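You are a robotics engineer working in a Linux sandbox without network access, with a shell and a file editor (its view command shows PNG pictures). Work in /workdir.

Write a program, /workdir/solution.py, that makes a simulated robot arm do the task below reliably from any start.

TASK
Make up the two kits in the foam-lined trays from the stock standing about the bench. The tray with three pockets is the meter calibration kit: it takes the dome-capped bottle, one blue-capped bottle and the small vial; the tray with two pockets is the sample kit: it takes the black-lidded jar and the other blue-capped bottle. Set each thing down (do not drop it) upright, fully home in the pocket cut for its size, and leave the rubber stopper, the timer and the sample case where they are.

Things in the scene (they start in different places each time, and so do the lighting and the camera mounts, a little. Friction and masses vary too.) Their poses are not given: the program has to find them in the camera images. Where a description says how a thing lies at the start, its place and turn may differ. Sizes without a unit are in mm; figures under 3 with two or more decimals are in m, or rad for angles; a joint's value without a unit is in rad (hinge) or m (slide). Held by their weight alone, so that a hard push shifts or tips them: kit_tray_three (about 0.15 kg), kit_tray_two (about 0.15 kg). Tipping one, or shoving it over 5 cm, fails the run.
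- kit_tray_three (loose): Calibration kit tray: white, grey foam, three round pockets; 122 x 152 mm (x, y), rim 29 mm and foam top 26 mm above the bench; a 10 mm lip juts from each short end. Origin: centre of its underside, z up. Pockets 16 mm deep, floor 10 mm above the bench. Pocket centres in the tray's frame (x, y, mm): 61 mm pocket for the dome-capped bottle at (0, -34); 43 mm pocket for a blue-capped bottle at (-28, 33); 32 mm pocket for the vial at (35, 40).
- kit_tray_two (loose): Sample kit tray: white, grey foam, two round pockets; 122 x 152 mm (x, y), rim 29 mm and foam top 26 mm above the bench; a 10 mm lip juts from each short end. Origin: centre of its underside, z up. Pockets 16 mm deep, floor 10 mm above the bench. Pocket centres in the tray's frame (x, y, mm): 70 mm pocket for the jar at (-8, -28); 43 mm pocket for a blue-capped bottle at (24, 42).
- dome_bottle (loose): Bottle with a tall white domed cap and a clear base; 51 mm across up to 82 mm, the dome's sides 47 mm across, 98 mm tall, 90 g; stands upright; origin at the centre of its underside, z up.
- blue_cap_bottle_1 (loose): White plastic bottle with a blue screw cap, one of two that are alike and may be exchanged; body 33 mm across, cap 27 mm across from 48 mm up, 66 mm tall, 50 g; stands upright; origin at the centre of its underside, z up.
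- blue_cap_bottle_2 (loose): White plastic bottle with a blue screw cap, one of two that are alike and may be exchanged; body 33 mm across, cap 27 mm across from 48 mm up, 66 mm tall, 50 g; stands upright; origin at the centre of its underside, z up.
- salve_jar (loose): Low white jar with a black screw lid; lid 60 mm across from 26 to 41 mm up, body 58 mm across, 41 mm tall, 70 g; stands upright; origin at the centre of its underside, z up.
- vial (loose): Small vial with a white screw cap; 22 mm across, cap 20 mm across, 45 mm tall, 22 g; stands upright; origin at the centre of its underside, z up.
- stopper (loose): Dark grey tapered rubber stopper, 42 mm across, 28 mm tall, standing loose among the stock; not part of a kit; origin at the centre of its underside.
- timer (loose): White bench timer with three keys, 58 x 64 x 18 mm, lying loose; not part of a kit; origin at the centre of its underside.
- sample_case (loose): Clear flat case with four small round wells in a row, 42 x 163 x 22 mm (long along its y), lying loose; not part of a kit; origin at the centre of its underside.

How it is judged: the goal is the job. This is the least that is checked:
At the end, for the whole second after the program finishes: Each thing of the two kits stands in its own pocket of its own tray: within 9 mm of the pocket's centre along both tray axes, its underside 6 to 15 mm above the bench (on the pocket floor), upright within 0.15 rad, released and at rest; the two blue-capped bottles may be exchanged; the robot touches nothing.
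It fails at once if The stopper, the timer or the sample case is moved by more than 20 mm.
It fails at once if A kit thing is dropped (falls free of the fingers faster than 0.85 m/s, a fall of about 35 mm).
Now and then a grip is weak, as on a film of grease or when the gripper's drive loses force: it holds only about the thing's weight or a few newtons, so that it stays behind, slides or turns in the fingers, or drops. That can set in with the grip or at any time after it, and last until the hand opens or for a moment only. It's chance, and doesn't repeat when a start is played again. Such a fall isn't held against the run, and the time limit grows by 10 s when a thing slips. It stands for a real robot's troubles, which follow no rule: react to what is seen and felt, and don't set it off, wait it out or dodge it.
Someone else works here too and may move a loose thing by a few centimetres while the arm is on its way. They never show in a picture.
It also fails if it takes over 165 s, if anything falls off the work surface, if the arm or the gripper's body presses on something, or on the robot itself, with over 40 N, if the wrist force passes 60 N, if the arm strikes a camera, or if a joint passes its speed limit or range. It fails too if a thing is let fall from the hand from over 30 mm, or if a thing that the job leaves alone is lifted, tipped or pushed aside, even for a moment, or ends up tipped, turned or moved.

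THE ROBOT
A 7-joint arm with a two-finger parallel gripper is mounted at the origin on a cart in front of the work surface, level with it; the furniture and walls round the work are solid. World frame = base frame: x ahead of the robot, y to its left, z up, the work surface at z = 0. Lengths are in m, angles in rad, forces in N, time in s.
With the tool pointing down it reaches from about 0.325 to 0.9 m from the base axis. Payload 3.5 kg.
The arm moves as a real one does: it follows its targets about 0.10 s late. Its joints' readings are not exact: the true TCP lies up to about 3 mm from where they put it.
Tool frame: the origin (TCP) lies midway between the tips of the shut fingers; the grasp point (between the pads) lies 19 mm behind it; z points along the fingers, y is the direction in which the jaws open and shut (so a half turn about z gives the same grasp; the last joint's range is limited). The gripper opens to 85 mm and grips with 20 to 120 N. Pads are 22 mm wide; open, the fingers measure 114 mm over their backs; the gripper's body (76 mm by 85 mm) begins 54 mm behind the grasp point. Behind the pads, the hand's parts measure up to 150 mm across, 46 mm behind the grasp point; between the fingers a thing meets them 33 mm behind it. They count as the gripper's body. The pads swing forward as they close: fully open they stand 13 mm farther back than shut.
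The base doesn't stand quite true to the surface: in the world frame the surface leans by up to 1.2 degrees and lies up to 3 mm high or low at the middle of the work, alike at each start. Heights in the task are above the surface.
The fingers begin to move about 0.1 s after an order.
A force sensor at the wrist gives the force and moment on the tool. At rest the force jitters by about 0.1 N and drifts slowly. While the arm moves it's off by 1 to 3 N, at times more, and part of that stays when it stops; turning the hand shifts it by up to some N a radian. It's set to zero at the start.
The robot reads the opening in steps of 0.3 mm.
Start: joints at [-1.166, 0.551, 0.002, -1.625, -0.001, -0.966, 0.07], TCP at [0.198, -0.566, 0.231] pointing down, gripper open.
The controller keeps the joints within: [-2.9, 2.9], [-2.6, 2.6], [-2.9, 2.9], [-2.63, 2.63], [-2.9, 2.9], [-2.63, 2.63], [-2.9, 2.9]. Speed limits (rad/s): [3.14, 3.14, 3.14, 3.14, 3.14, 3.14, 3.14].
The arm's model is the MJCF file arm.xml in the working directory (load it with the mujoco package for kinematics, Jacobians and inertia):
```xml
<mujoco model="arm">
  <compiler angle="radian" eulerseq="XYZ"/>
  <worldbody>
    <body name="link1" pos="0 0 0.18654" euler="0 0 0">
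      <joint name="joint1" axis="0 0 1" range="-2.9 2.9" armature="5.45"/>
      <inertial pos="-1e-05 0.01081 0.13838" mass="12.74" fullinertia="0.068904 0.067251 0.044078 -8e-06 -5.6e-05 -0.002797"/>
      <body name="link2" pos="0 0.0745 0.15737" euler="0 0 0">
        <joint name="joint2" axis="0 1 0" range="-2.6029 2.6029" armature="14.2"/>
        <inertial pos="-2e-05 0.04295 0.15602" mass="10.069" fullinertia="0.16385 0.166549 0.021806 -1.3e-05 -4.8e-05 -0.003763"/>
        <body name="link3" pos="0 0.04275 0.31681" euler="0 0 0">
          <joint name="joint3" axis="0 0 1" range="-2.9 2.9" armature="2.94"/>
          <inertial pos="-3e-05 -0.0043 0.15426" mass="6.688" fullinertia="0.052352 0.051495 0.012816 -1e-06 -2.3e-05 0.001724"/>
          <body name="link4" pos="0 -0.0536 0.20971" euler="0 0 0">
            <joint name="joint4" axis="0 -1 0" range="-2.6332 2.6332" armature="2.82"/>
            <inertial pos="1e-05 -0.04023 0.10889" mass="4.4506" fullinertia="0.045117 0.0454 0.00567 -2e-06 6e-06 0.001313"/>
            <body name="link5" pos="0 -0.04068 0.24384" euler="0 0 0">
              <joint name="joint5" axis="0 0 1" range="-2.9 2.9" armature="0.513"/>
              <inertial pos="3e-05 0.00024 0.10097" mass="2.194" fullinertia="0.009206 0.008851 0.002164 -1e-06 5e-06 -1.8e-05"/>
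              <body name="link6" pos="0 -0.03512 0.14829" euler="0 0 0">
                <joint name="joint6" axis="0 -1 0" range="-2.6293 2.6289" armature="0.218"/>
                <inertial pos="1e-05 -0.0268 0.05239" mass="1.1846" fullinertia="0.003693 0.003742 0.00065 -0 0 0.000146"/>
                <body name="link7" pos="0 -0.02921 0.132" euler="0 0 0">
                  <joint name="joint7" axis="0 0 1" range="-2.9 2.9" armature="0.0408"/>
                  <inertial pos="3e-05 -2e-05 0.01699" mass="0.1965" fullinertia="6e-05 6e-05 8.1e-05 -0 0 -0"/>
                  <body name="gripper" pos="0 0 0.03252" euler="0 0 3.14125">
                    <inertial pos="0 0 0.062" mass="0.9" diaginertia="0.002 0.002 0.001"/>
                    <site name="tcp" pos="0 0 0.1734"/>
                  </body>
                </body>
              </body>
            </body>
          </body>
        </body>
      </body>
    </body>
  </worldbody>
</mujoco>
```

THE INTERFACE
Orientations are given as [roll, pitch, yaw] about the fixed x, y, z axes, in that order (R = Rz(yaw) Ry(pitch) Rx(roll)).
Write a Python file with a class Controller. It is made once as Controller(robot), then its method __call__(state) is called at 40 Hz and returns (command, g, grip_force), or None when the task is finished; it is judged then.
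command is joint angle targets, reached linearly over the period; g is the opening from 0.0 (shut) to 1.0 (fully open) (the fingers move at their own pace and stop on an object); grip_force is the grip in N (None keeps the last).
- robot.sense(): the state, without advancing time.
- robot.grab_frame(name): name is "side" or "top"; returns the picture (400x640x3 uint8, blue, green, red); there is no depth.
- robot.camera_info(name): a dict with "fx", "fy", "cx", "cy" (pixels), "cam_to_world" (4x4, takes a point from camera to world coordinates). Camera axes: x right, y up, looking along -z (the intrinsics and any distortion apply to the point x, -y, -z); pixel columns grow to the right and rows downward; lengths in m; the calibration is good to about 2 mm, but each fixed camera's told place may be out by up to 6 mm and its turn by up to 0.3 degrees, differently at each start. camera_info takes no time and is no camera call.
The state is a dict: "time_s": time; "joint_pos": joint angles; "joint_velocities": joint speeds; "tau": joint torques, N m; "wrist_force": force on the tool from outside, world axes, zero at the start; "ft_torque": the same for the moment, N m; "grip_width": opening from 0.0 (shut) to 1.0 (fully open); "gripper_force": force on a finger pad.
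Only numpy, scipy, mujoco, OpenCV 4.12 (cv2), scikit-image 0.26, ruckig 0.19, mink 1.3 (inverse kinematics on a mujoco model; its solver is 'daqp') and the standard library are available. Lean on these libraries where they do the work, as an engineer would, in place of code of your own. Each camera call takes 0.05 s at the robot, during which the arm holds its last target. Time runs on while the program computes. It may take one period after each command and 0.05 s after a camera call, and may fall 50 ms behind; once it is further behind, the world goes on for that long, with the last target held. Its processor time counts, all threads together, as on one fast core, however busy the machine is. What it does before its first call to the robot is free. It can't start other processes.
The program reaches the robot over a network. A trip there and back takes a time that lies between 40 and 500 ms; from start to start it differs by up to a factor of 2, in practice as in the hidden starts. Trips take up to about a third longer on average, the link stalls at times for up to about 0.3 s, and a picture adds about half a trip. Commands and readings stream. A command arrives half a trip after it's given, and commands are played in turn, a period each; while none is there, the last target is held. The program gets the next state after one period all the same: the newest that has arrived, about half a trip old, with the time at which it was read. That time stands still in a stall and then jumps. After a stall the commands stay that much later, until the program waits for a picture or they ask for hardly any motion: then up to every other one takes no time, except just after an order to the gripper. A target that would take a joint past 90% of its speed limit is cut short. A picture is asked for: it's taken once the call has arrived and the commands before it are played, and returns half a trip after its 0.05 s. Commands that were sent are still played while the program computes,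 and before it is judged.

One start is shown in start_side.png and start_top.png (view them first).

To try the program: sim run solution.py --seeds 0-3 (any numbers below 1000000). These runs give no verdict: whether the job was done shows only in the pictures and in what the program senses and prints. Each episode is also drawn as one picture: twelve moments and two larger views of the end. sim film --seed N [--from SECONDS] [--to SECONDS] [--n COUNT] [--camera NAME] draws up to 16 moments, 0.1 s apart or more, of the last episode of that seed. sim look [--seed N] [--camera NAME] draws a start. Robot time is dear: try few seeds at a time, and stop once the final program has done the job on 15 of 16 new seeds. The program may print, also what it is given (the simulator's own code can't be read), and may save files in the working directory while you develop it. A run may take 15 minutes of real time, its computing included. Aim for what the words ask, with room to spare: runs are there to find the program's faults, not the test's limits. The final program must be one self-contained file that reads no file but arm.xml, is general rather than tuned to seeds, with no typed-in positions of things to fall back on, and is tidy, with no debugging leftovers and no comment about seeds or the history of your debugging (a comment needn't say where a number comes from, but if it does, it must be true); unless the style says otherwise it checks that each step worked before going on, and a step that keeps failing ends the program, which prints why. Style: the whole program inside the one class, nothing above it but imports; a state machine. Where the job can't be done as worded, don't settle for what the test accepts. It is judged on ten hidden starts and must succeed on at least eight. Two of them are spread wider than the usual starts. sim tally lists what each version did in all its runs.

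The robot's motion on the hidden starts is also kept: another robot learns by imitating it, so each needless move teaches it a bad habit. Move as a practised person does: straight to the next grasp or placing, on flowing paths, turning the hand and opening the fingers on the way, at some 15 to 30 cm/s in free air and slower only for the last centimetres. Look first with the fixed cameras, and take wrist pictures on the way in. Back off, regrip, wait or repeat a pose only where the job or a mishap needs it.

View /workdir/start_side.png

View /workdir/start_top.png

```bash
cd /workdir; ls -la; cat arm.xml | head -5; sim --help; sim run --help; sim look --help; sim film --help; nproc; python -V
```

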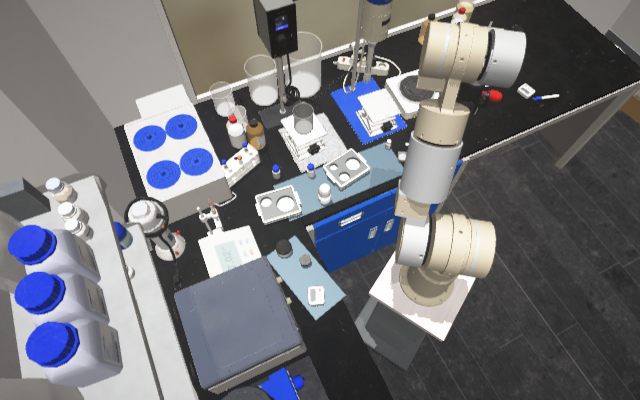

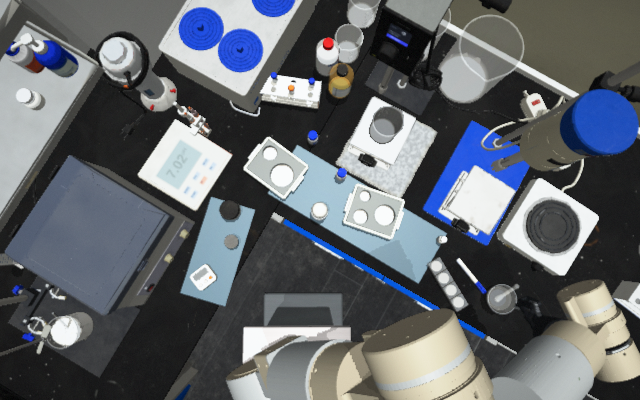

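```text
total 780
drwxr-xr-x  3 agent agent   4096 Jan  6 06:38 .
drwxr-xr-x 23 root  root    4096 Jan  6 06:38 ..
-rw-r--r--  1 agent agent   2423 Jan  1  1970 arm.xml
drwxr-xr-x  2 agent agent   4096 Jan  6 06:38 pics
-rw-r--r--  1 agent agent 366315 Jan  1  1970 start_side.png
-rw-r--r--  1 agent agent 413137 Jan  1  1970 start_top.png
<mujoco model="arm">
  <compiler angle="radian" eulerseq="XYZ"/>
  <worldbody>
    <body name="link1" pos="0 0 0.18654" euler="0 0 0">
      <joint name="joint1" axis="0 0 1" range="-2.9 2.9" armature="5.45"/>
usage: sim [-h] {run,look,film,tally} ...

positional arguments:
  {run,look,film,tally}

options:
  -h, --help            show this help message and exit
usage: sim run [-h] [--seeds SEEDS] [--film] program

positional arguments:
  program

options:
  -h, --help     show this help message and exit
  --seeds SEEDS
  --film
usage: sim look [-h] [--seed SEED] [--camera CAMERA]

options:
  -h, --help       show this help message and exit
  --seed SEED
  --camera CAMERA
usage: sim film [-h] [--seed SEED] [--from START] [--to STOP] [--n N]
                [--camera CAMERA]

options:
  -h, --help       show this help message and exit
  --seed SEED
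  --from START
  --to STOP
  --n N
  --camera CAMERA
4
Python 3.13.15
```

```bash
cd /workdir; mkdir -p data dev; cat > dev/cap.py <<'E'
import numpy as np, cv2, json, time, os
class Controller:
    def __init__(s, robot):
        s.r=robot
    def __call__(s, st):
        k=len([f for f in os.listdir('data') if f.endswith('.npz')])
        d={}
        print(st)
        for n in('top','side'):
            d[n]=s.r.grab_frame(n); i=s.r.camera_info(n); print(i, s.r.sense()['time_s'])
            d[n+'_K']=[i['fx'],i['fy'],i['cx'],i['cy']]; d[n+'_T']=i['cam_to_world']
            d[n+'2']=s.r.grab_frame(n)
        np.savez('data/s%03d.npz'%k,**d)
        return None
E
time sim run dev/cap.py --seeds 0-1; ls pics data; time sim look --seed 2; ls pics
```

```text
seed 0: ran (2.37 s)
  peaks (forces smoothed over 0.04 s; joint_speed as a share of its limit): {'wrist_N': 0.27, 'joint_speed': 0.0}
  printed:
    {'time_s': 0.0, 'joint_pos': array([-1.16642734e+00,  5.60343921e-01,  3.16629807e-03, -1.62455819e+00,
            7.08954368e-06, -9.65514920e-01,  7.03026805e-02]), 'joint_velocities': array([-4.41211888e-03, -1.33825547e-03, -3.27167966e-03,  9.22111471e-04,
            8.73874359e-05,  3.48936652e-03,  5.14477637e-04]), 'tau': array([ 8.78894370e-01, -6.72321010e+01, -5.43366750e+00,  1.86613612e+01,
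           -1.16739453e+00, -1.40118977e-01,  8.85249428e-03]), 'wrist_force': array([0., 0., 0.]), 'ft_torque': array([-0.00147392, -0.00095338, -0.002217  ]), 'gripper_force': 0.0, 'grip_width': 0.9986416861826697}
    {'fx': 443.19916364994737, 'fy': 443.19916364994737, 'cx': 319.2768062985389, 'cy': 199.76868644649517, 'cam_to_world': array([[ 0.00274497,  0.99779919, -0.06625133,  0.42994473],
           [-0.99985007,  0.00387124,  0.01687754, -0.01537725],
           [ 0.01709687,  0.06619507,  0.99766022,  1.34545802],
           [ 0.        ,  0.        ,  0.        ,  1.        ]])} 0.1917
    {'fx': 418.95069922517445, 'fy': 418.95069922517445, 'cx': 321.6145895427239, 'cy': 199.1438887565784, 'cam_to_world': array([[-0.8525726 ,  0.45777804, -0.25210956,  0.08132407],
           [-0.52255871, -0.74005767,  0.42337577,  0.6283948 ],
           [ 0.00723652,  0.49270063,  0.87016879,  1.4597889 ],
           [ 0.        ,  0.        ,  0.        ,  1.        ]])} 0.725
seed 1: ran (2.53 s)
  peaks (forces smoothed over 0.04 s; joint_speed as a share of its limit): {'wrist_N': 0.27, 'joint_speed': 0.0}
  printed:
    {'time_s': 0.0, 'joint_pos': array([-1.16642607e+00,  5.60345086e-01,  3.16452490e-03, -1.62455946e+00,
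            7.44871747e-06, -9.65511557e-01,  7.03001674e-02]), 'joint_velocities': array([-0.00410097, -0.00054805,  0.00078788,  0.00276286,  0.00035448,
            0.00187425,  0.00112408]), 'tau': array([ 8.80166294e-01, -6.72226366e+01, -5.42911765e+00,  1.86726274e+01,
           -1.15896383e+00, -1.36484013e-01,  8.70430838e-03]), 'wrist_force': array([0., 0., 0.]), 'ft_torque': array([ 0.00218776, -0.0050055 ,  0.00148093]), 'gripper_force': 0.0, 'grip_width': 0.9986416861826697}
    {'fx': 443.19916364994737, 'fy': 443.19916364994737, 'cx': 319.2768062985389, 'cy': 199.76868644649517, 'cam_to_world': array([[-0.01920878,  0.99894654, -0.04167528,  0.42969128],
           [-0.99958942, -0.01830137,  0.02204676, -0.02613617],
           [ 0.02126082,  0.04208166,  0.99888794,  1.34114241],
           [ 0.        ,  0.        ,  0.        ,  1.        ]])} 0.2083
    {'fx': 418.95069922517445, 'fy': 418.95069922517445, 'cx': 321.6145895427239, 'cy': 199.1438887565784, 'cam_to_world': array([[-0.86424479,  0.44396506, -0.2365924 ,  0.0990622 ],
           [-0.50295611, -0.75245634,  0.42525828,  0.63374515],
           [ 0.01077436,  0.48652285,  0.87360142,  1.48279205],
           [ 0.        ,  0.        ,  0.        ,  1.        ]])} 0.8333
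2 run
data:
s000.npz

pics:
picture: /workdir/pics/look_1.png
look_1.png

real	0m15.917s
user	0m0.021s
sys	0m0.016s

real	0m6.336s
user	0m0.053s
sys	0m0.000s
```

```bash
cd /workdir; ls -laR pics data; python -c "
import cv2;print(cv2.imread('pics/look_1.png').shape)"; sim tally
```

View /workdir/pics/look_1.png

```text
data:
total 3012
drwxr-xr-x 2 agent agent    4096 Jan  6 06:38 .
drwxr-xr-x 5 agent agent    4096 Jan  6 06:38 ..
-rw-r--r-- 1 agent agent 3074274 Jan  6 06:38 s000.npz

pics:
total 376
drwxr-xr-x 2 agent agent   4096 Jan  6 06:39 .
drwxr-xr-x 5 agent agent   4096 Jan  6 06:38 ..
-rw-r--r-- 1 agent agent 374532 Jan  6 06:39 look_1.png
(400, 640, 3)
version 1, dev/cap.py: 2 runs, on seeds 0-1; peak wrist force 0 N, highest fall 0 mm, largest shift of a thing to be left alone 0 mm
The program as it stands hasn't run.
```

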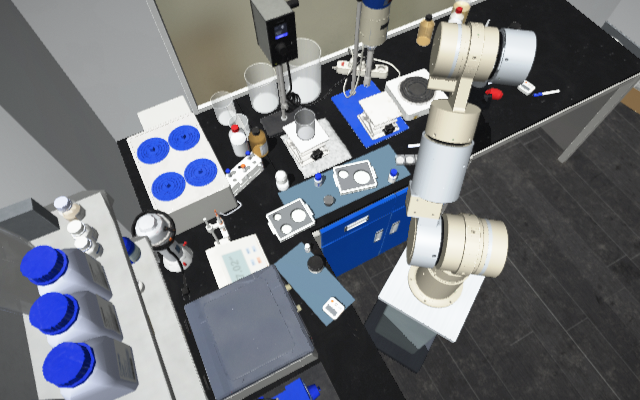

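```bash
cd /workdir; rm data/*; cat > dev/cap.py <<'E'
import numpy as np
class Controller:
    def __init__(s, robot):
        s.r=robot
    def __call__(s, st):
        d={}
        for n in('top','side'):
            d[n]=s.r.grab_frame(n); i=s.r.camera_info(n)
            d[n+'_K']=[i['fx'],i['fy'],i['cx'],i['cy']]; d[n+'_T']=i['cam_to_world']
        d['top2']=s.r.grab_frame('top')
        k=int(abs(d['top_T'][0,3])*1e9)%1000000
        print('KEY',k, s.r.sense()['time_s'])
        np.savez('data/k%d.npz'%k,**d)
        return None
E
cat > dev/rn.py <<'E'
import sys,re,os
s=None
for l in sys.stdin:
    m=re.match(r'seed (\d+)',l)
    if m: s=int(m[1]); print(l.strip())
    m=re.search(r'KEY (\d+)',l)
    if m: os.rename(f'data/k{m[1]}.npz',f'data/s{s:03d}.npz')
E
time sim run dev/cap.py --seeds 0-23 | python dev/rn.py; ls data pics
```

```text
seed 0: ran (2.1 s)
seed 1: ran (2.22 s)
seed 2: ran (2.03 s)
seed 3: ran (2.17 s)
seed 4: ran (2.06 s)
seed 5: ran (2.2 s)
seed 6: ran (2.35 s)
seed 7: ran (2.33 s)
seed 8: ran (2.17 s)
seed 9: ran (2.09 s)
seed 10: ran (2.37 s)
seed 11: ran (2.46 s)
seed 12: ran (2.53 s)
seed 13: ran (2.39 s)
seed 14: ran (2.38 s)
seed 15: ran (2.5 s)
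seed 16: ran (2.1 s)
seed 17: ran (2.36 s)
seed 18: ran (2.07 s)
seed 19: ran (2.17 s)
seed 20: ran (2.07 s)
seed 21: ran (2.1 s)
seed 22: ran (2.07 s)
seed 23: ran (2.32 s)
data:
s000.npz
s001.npz
s002.npz
s003.npz
s004.npz
s005.npz
s006.npz
s007.npz
s008.npz
s009.npz
s010.npz
s011.npz
s012.npz
s013.npz
s014.npz
s015.npz
s016.npz
s017.npz
s018.npz
s019.npz
s020.npz
s021.npz
s022.npz
s023.npz

pics:
look_1.png

real	1m27.506s
user	0m0.089s
sys	0m0.017s
```

```bash
cd /workdir; cat > dev/mont.py <<'E'
import numpy as np,cv2
for p in range(2):
    ims=[]
    for s in range(p*12,p*12+12):
        d=np.load(f'data/s{s:03d}.npz'); im=cv2.resize(d['top'][90:350,150:520],None,fx=1.5,fy=1.5,interpolation=cv2.INTER_CUBIC)
        cv2.putText(im,str(s),(5,20),0,.7,(0,255,255),2); ims.append(im)
    cv2.imwrite(f'pics/m{p}.png',np.vstack([np.hstack(ims[i:i+3]) for i in range(0,12,3)]))
d=np.load('data/s000.npz')
cv2.imwrite('pics/z_top.png',cv2.resize(d['top'][110:330,170:490],None,fx=5,fy=5,interpolation=cv2.INTER_NEAREST))
cv2.imwrite('pics/z_side.png',cv2.resize(d['side'][120:330,230:450],None,fx=6,fy=6,interpolation=cv2.INTER_NEAREST))
print((d['top'].astype(float)-d['top2']).std())
E
python dev/mont.py
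```

View /workdir/pics/m0.png

View /workdir/pics/m1.png

View /workdir/pics/z_top.png

View /workdir/pics/z_side.png

```text
1.6102565947014638
```

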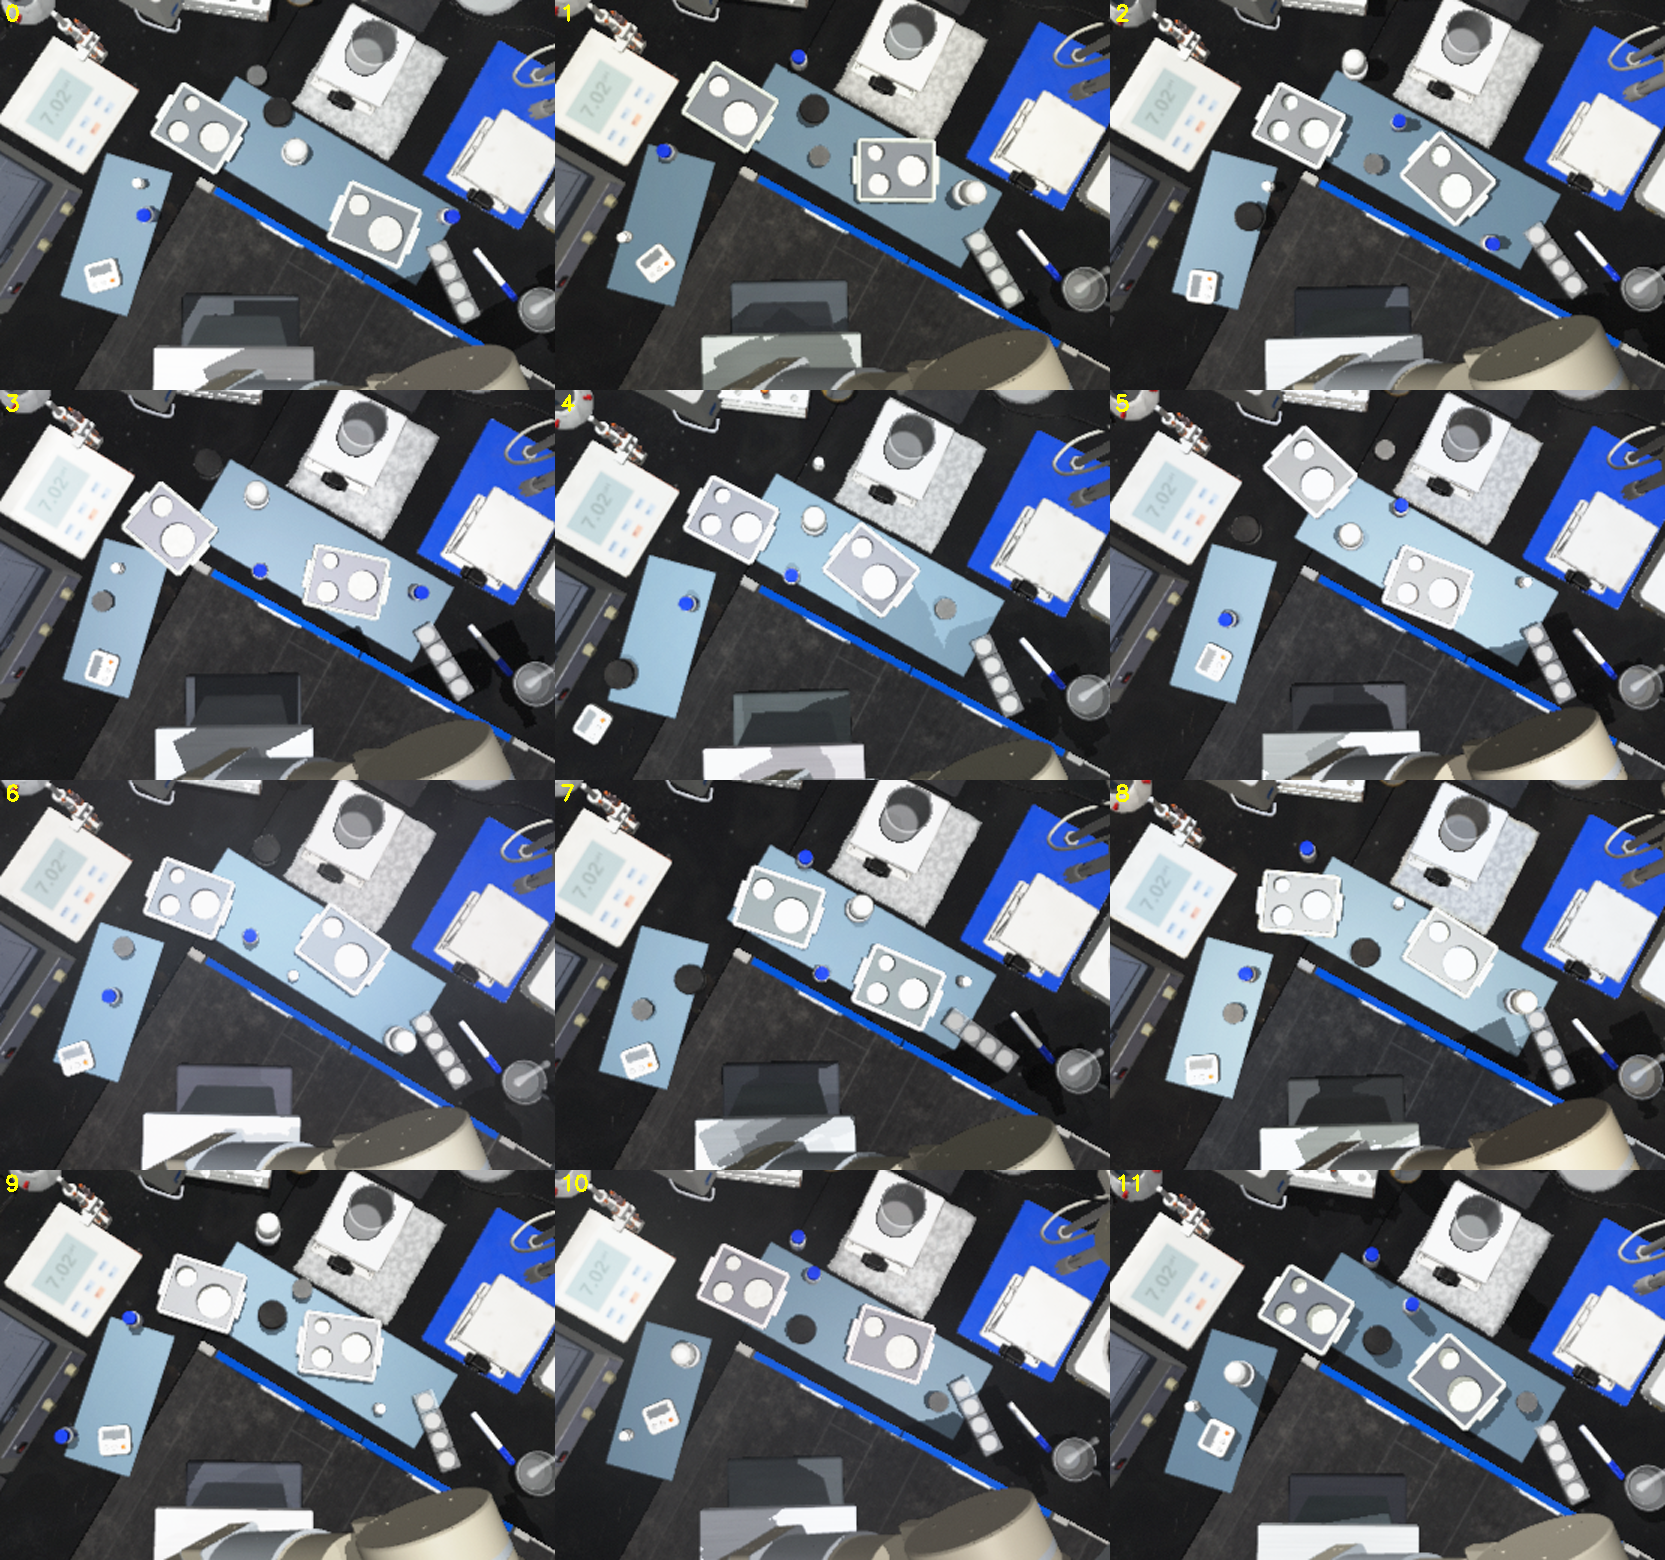

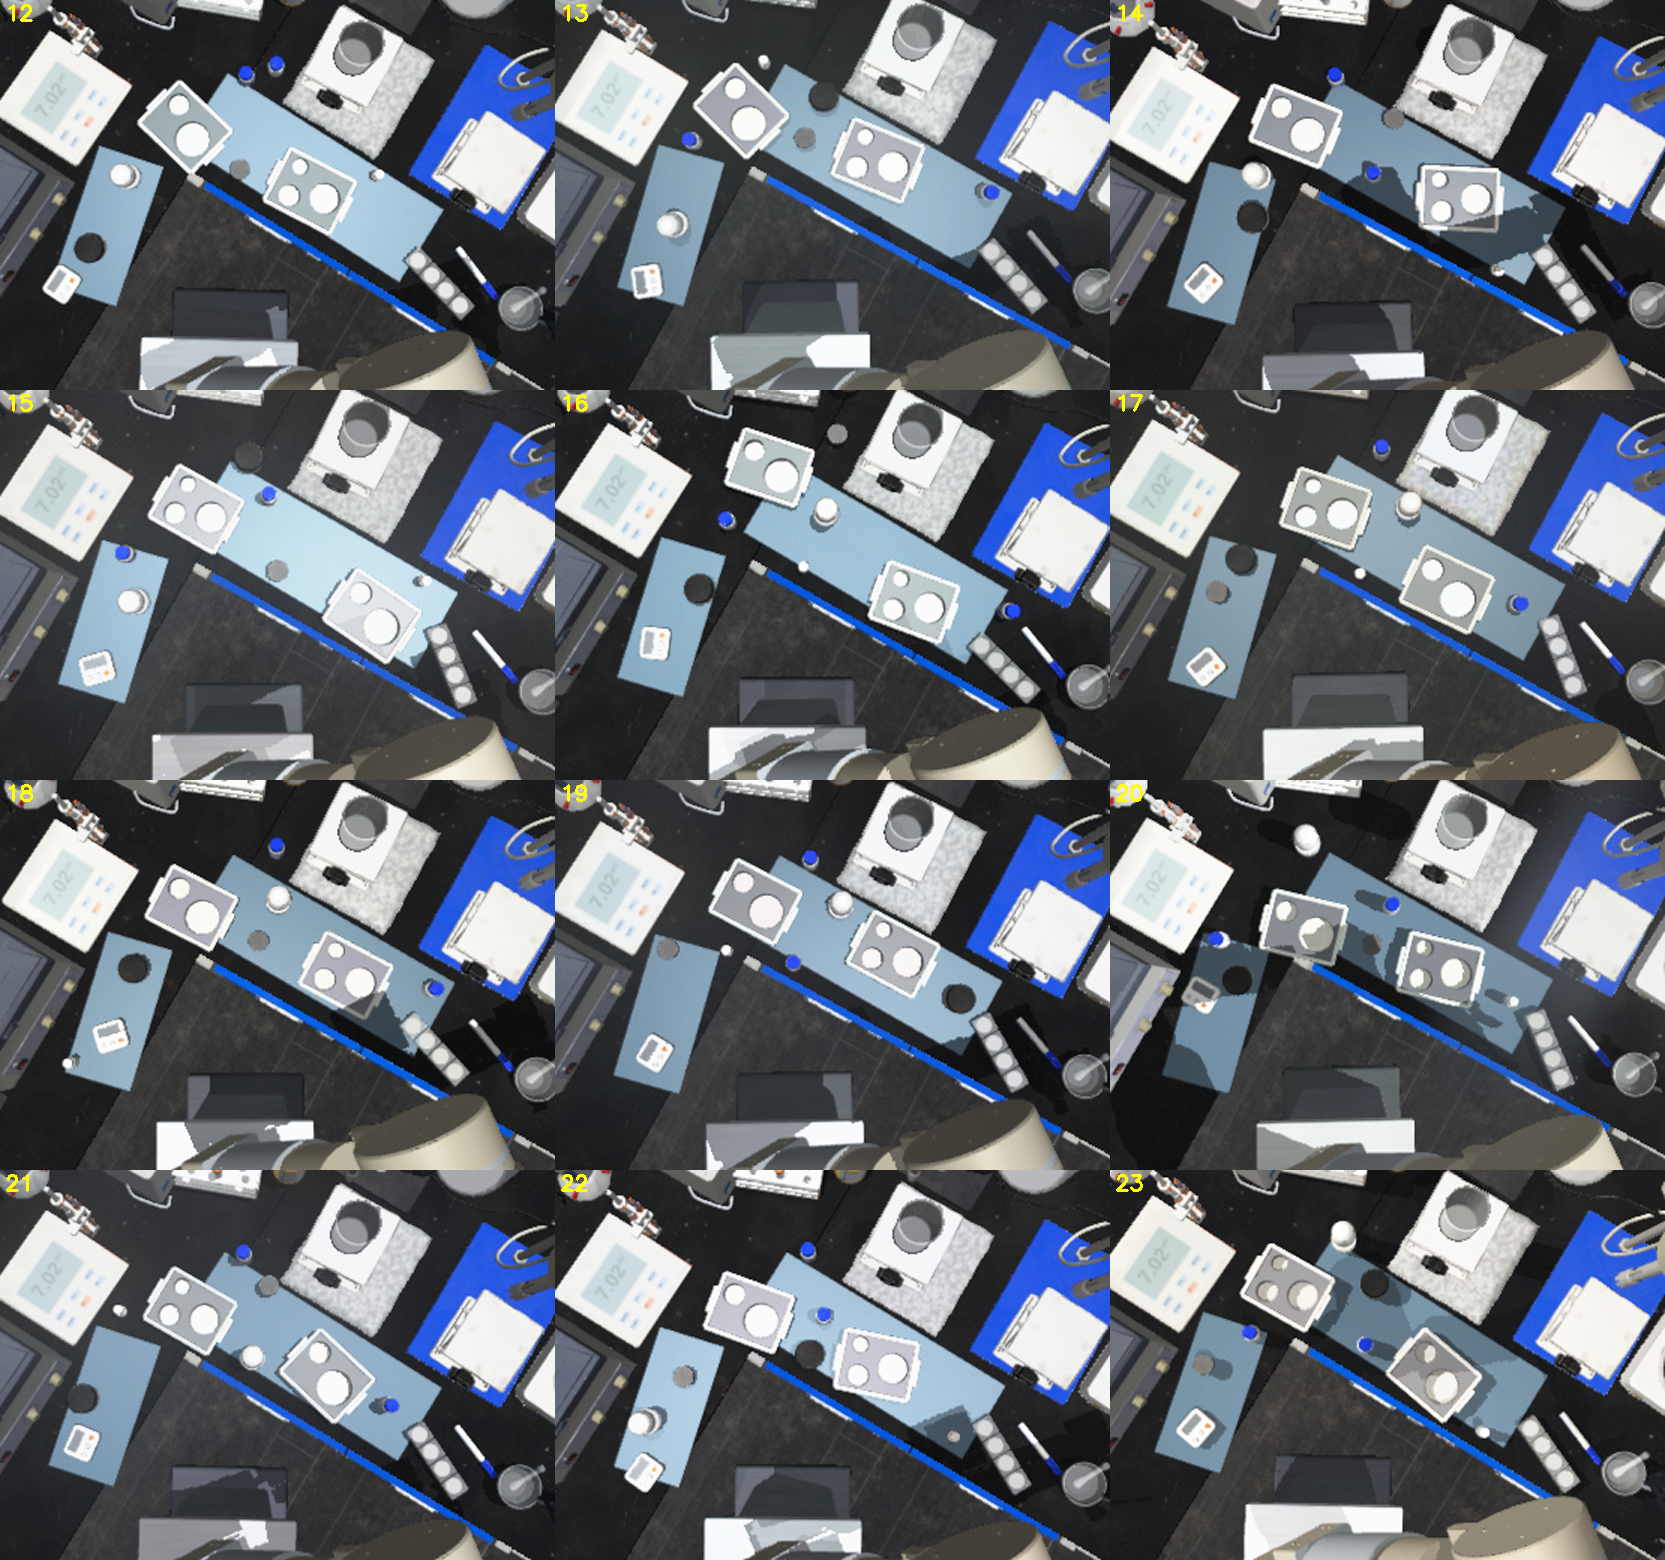

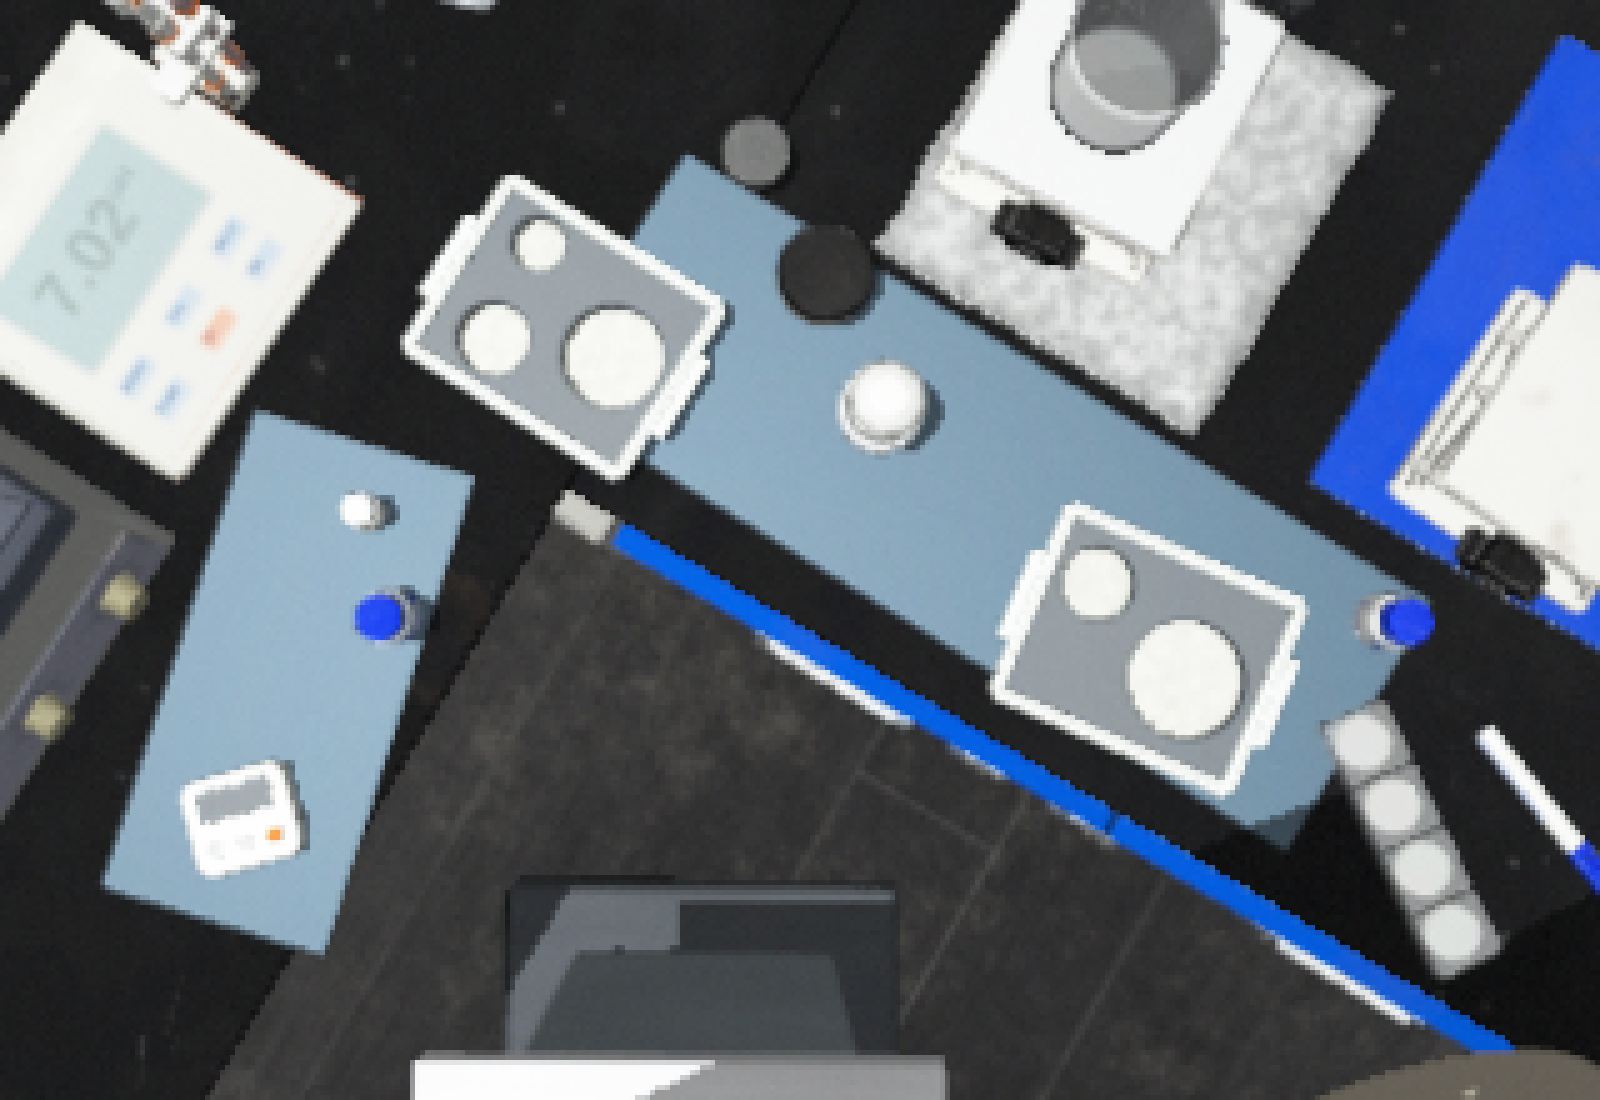

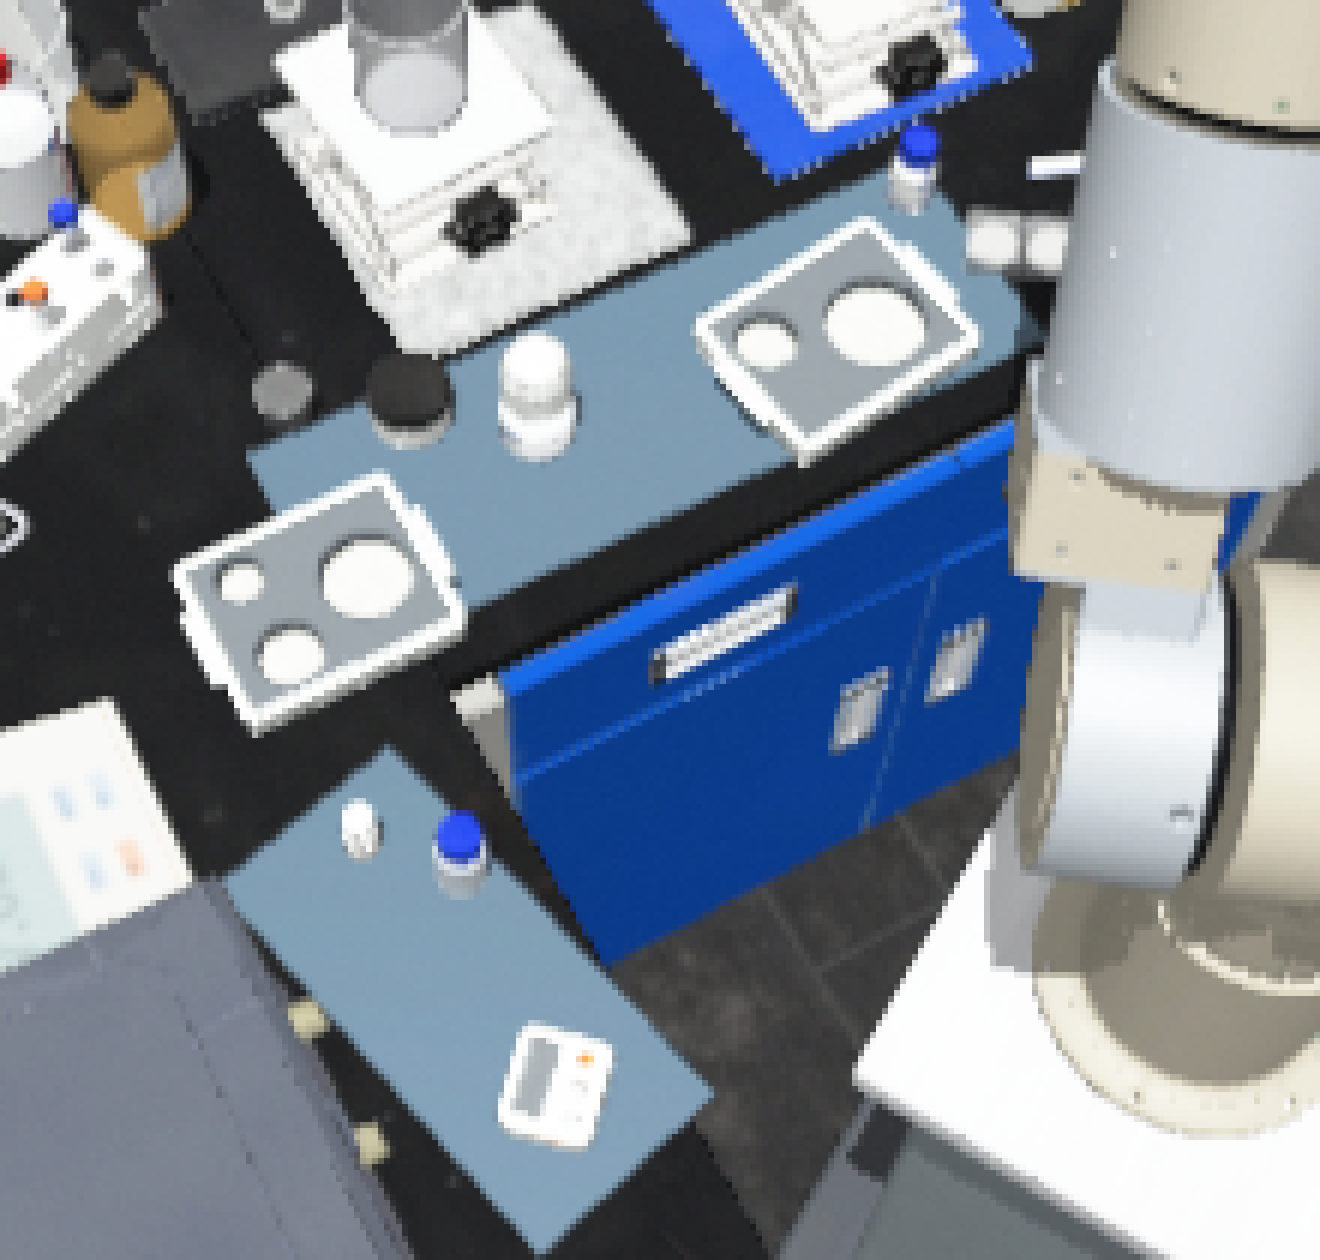

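```bash
cd /workdir; cat > dev/cm.py <<'E'
import numpy as np,cv2
def load(s): return np.load(f'/workdir/data/s{s:03d}.npz')
def proj(K,T,P):
    c=(np.asarray(P)-T[:3,3])@T[:3,:3]
    return np.stack([K[2]+K[0]*c[...,0]/-c[...,2],K[3]-K[1]*c[...,1]/-c[...,2]],-1)
def back(K,T,uv,z):
    uv=np.asarray(uv,float)
    d=np.stack([(uv[...,0]-K[2])/K[0],-(uv[...,1]-K[3])/K[1],-np.ones(uv.shape[:-1])],-1)@T[:3,:3].T
    return T[:3,3]+d*((z-T[2,3])/d[...,2])[...,None]
X1,Y1=1.0,0.75
def rect(d,n,z=0,res=.001,H=1.25,W=1.45):
    x=X1-np.arange(int(H/res))*res;y=Y1-np.arange(int(W/res))*res
    P=np.stack([*np.meshgrid(x,y,indexing='ij'),np.full((len(x),len(y)),z)],-1)
    uv=proj(d[n+'_K'],d[n+'_T'],P).astype('f4')
    return cv2.remap(d[n],uv[...,0],uv[...,1],cv2.INTER_LINEAR)
def grid(im):
    im=im.copy()
    for k in range(0,15):
        cv2.line(im,(0,k*100),(2000,k*100),(0,120,120),1);cv2.putText(im,'%.1f'%(X1-k*.1),(2,k*100-3),0,.5,(0,255,255))
        cv2.line(im,(k*100+50,0),(k*100+50,2000),(0,120,120),1);cv2.putText(im,'%.1f'%(Y1-.05-k*.1),(k*100+52,15),0,.5,(0,255,255))
    return im
E
cat > dev/a.py <<'E'
from cm import *
for n in('top','side'):
    R=np.array([rect(load(s),n) for s in range(24)])
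    cv2.imwrite(f'pics/med_{n}.png',grid(np.median(R,0).astype('u1')))
    if n=='top': cv2.imwrite(f'pics/max_{n}.png',grid(R.max(0)))
    print(np.array([load(s)[n+'_T'][:3,3] for s in range(24)]).std(0), np.array([load(s)[n+'_K'] for s in range(24)]).std(0))
E
python dev/a.py
```

View /workdir/pics/med_top.png

View /workdir/pics/med_side.png

```text
[0.01146067 0.00795961 0.01408483] [0.00000000e+00 0.00000000e+00 5.68434189e-14 1.13686838e-13]
[0.01089769 0.0118336  0.0109899 ] [1.70530257e-13 1.70530257e-13 1.70530257e-13 5.68434189e-14]
```

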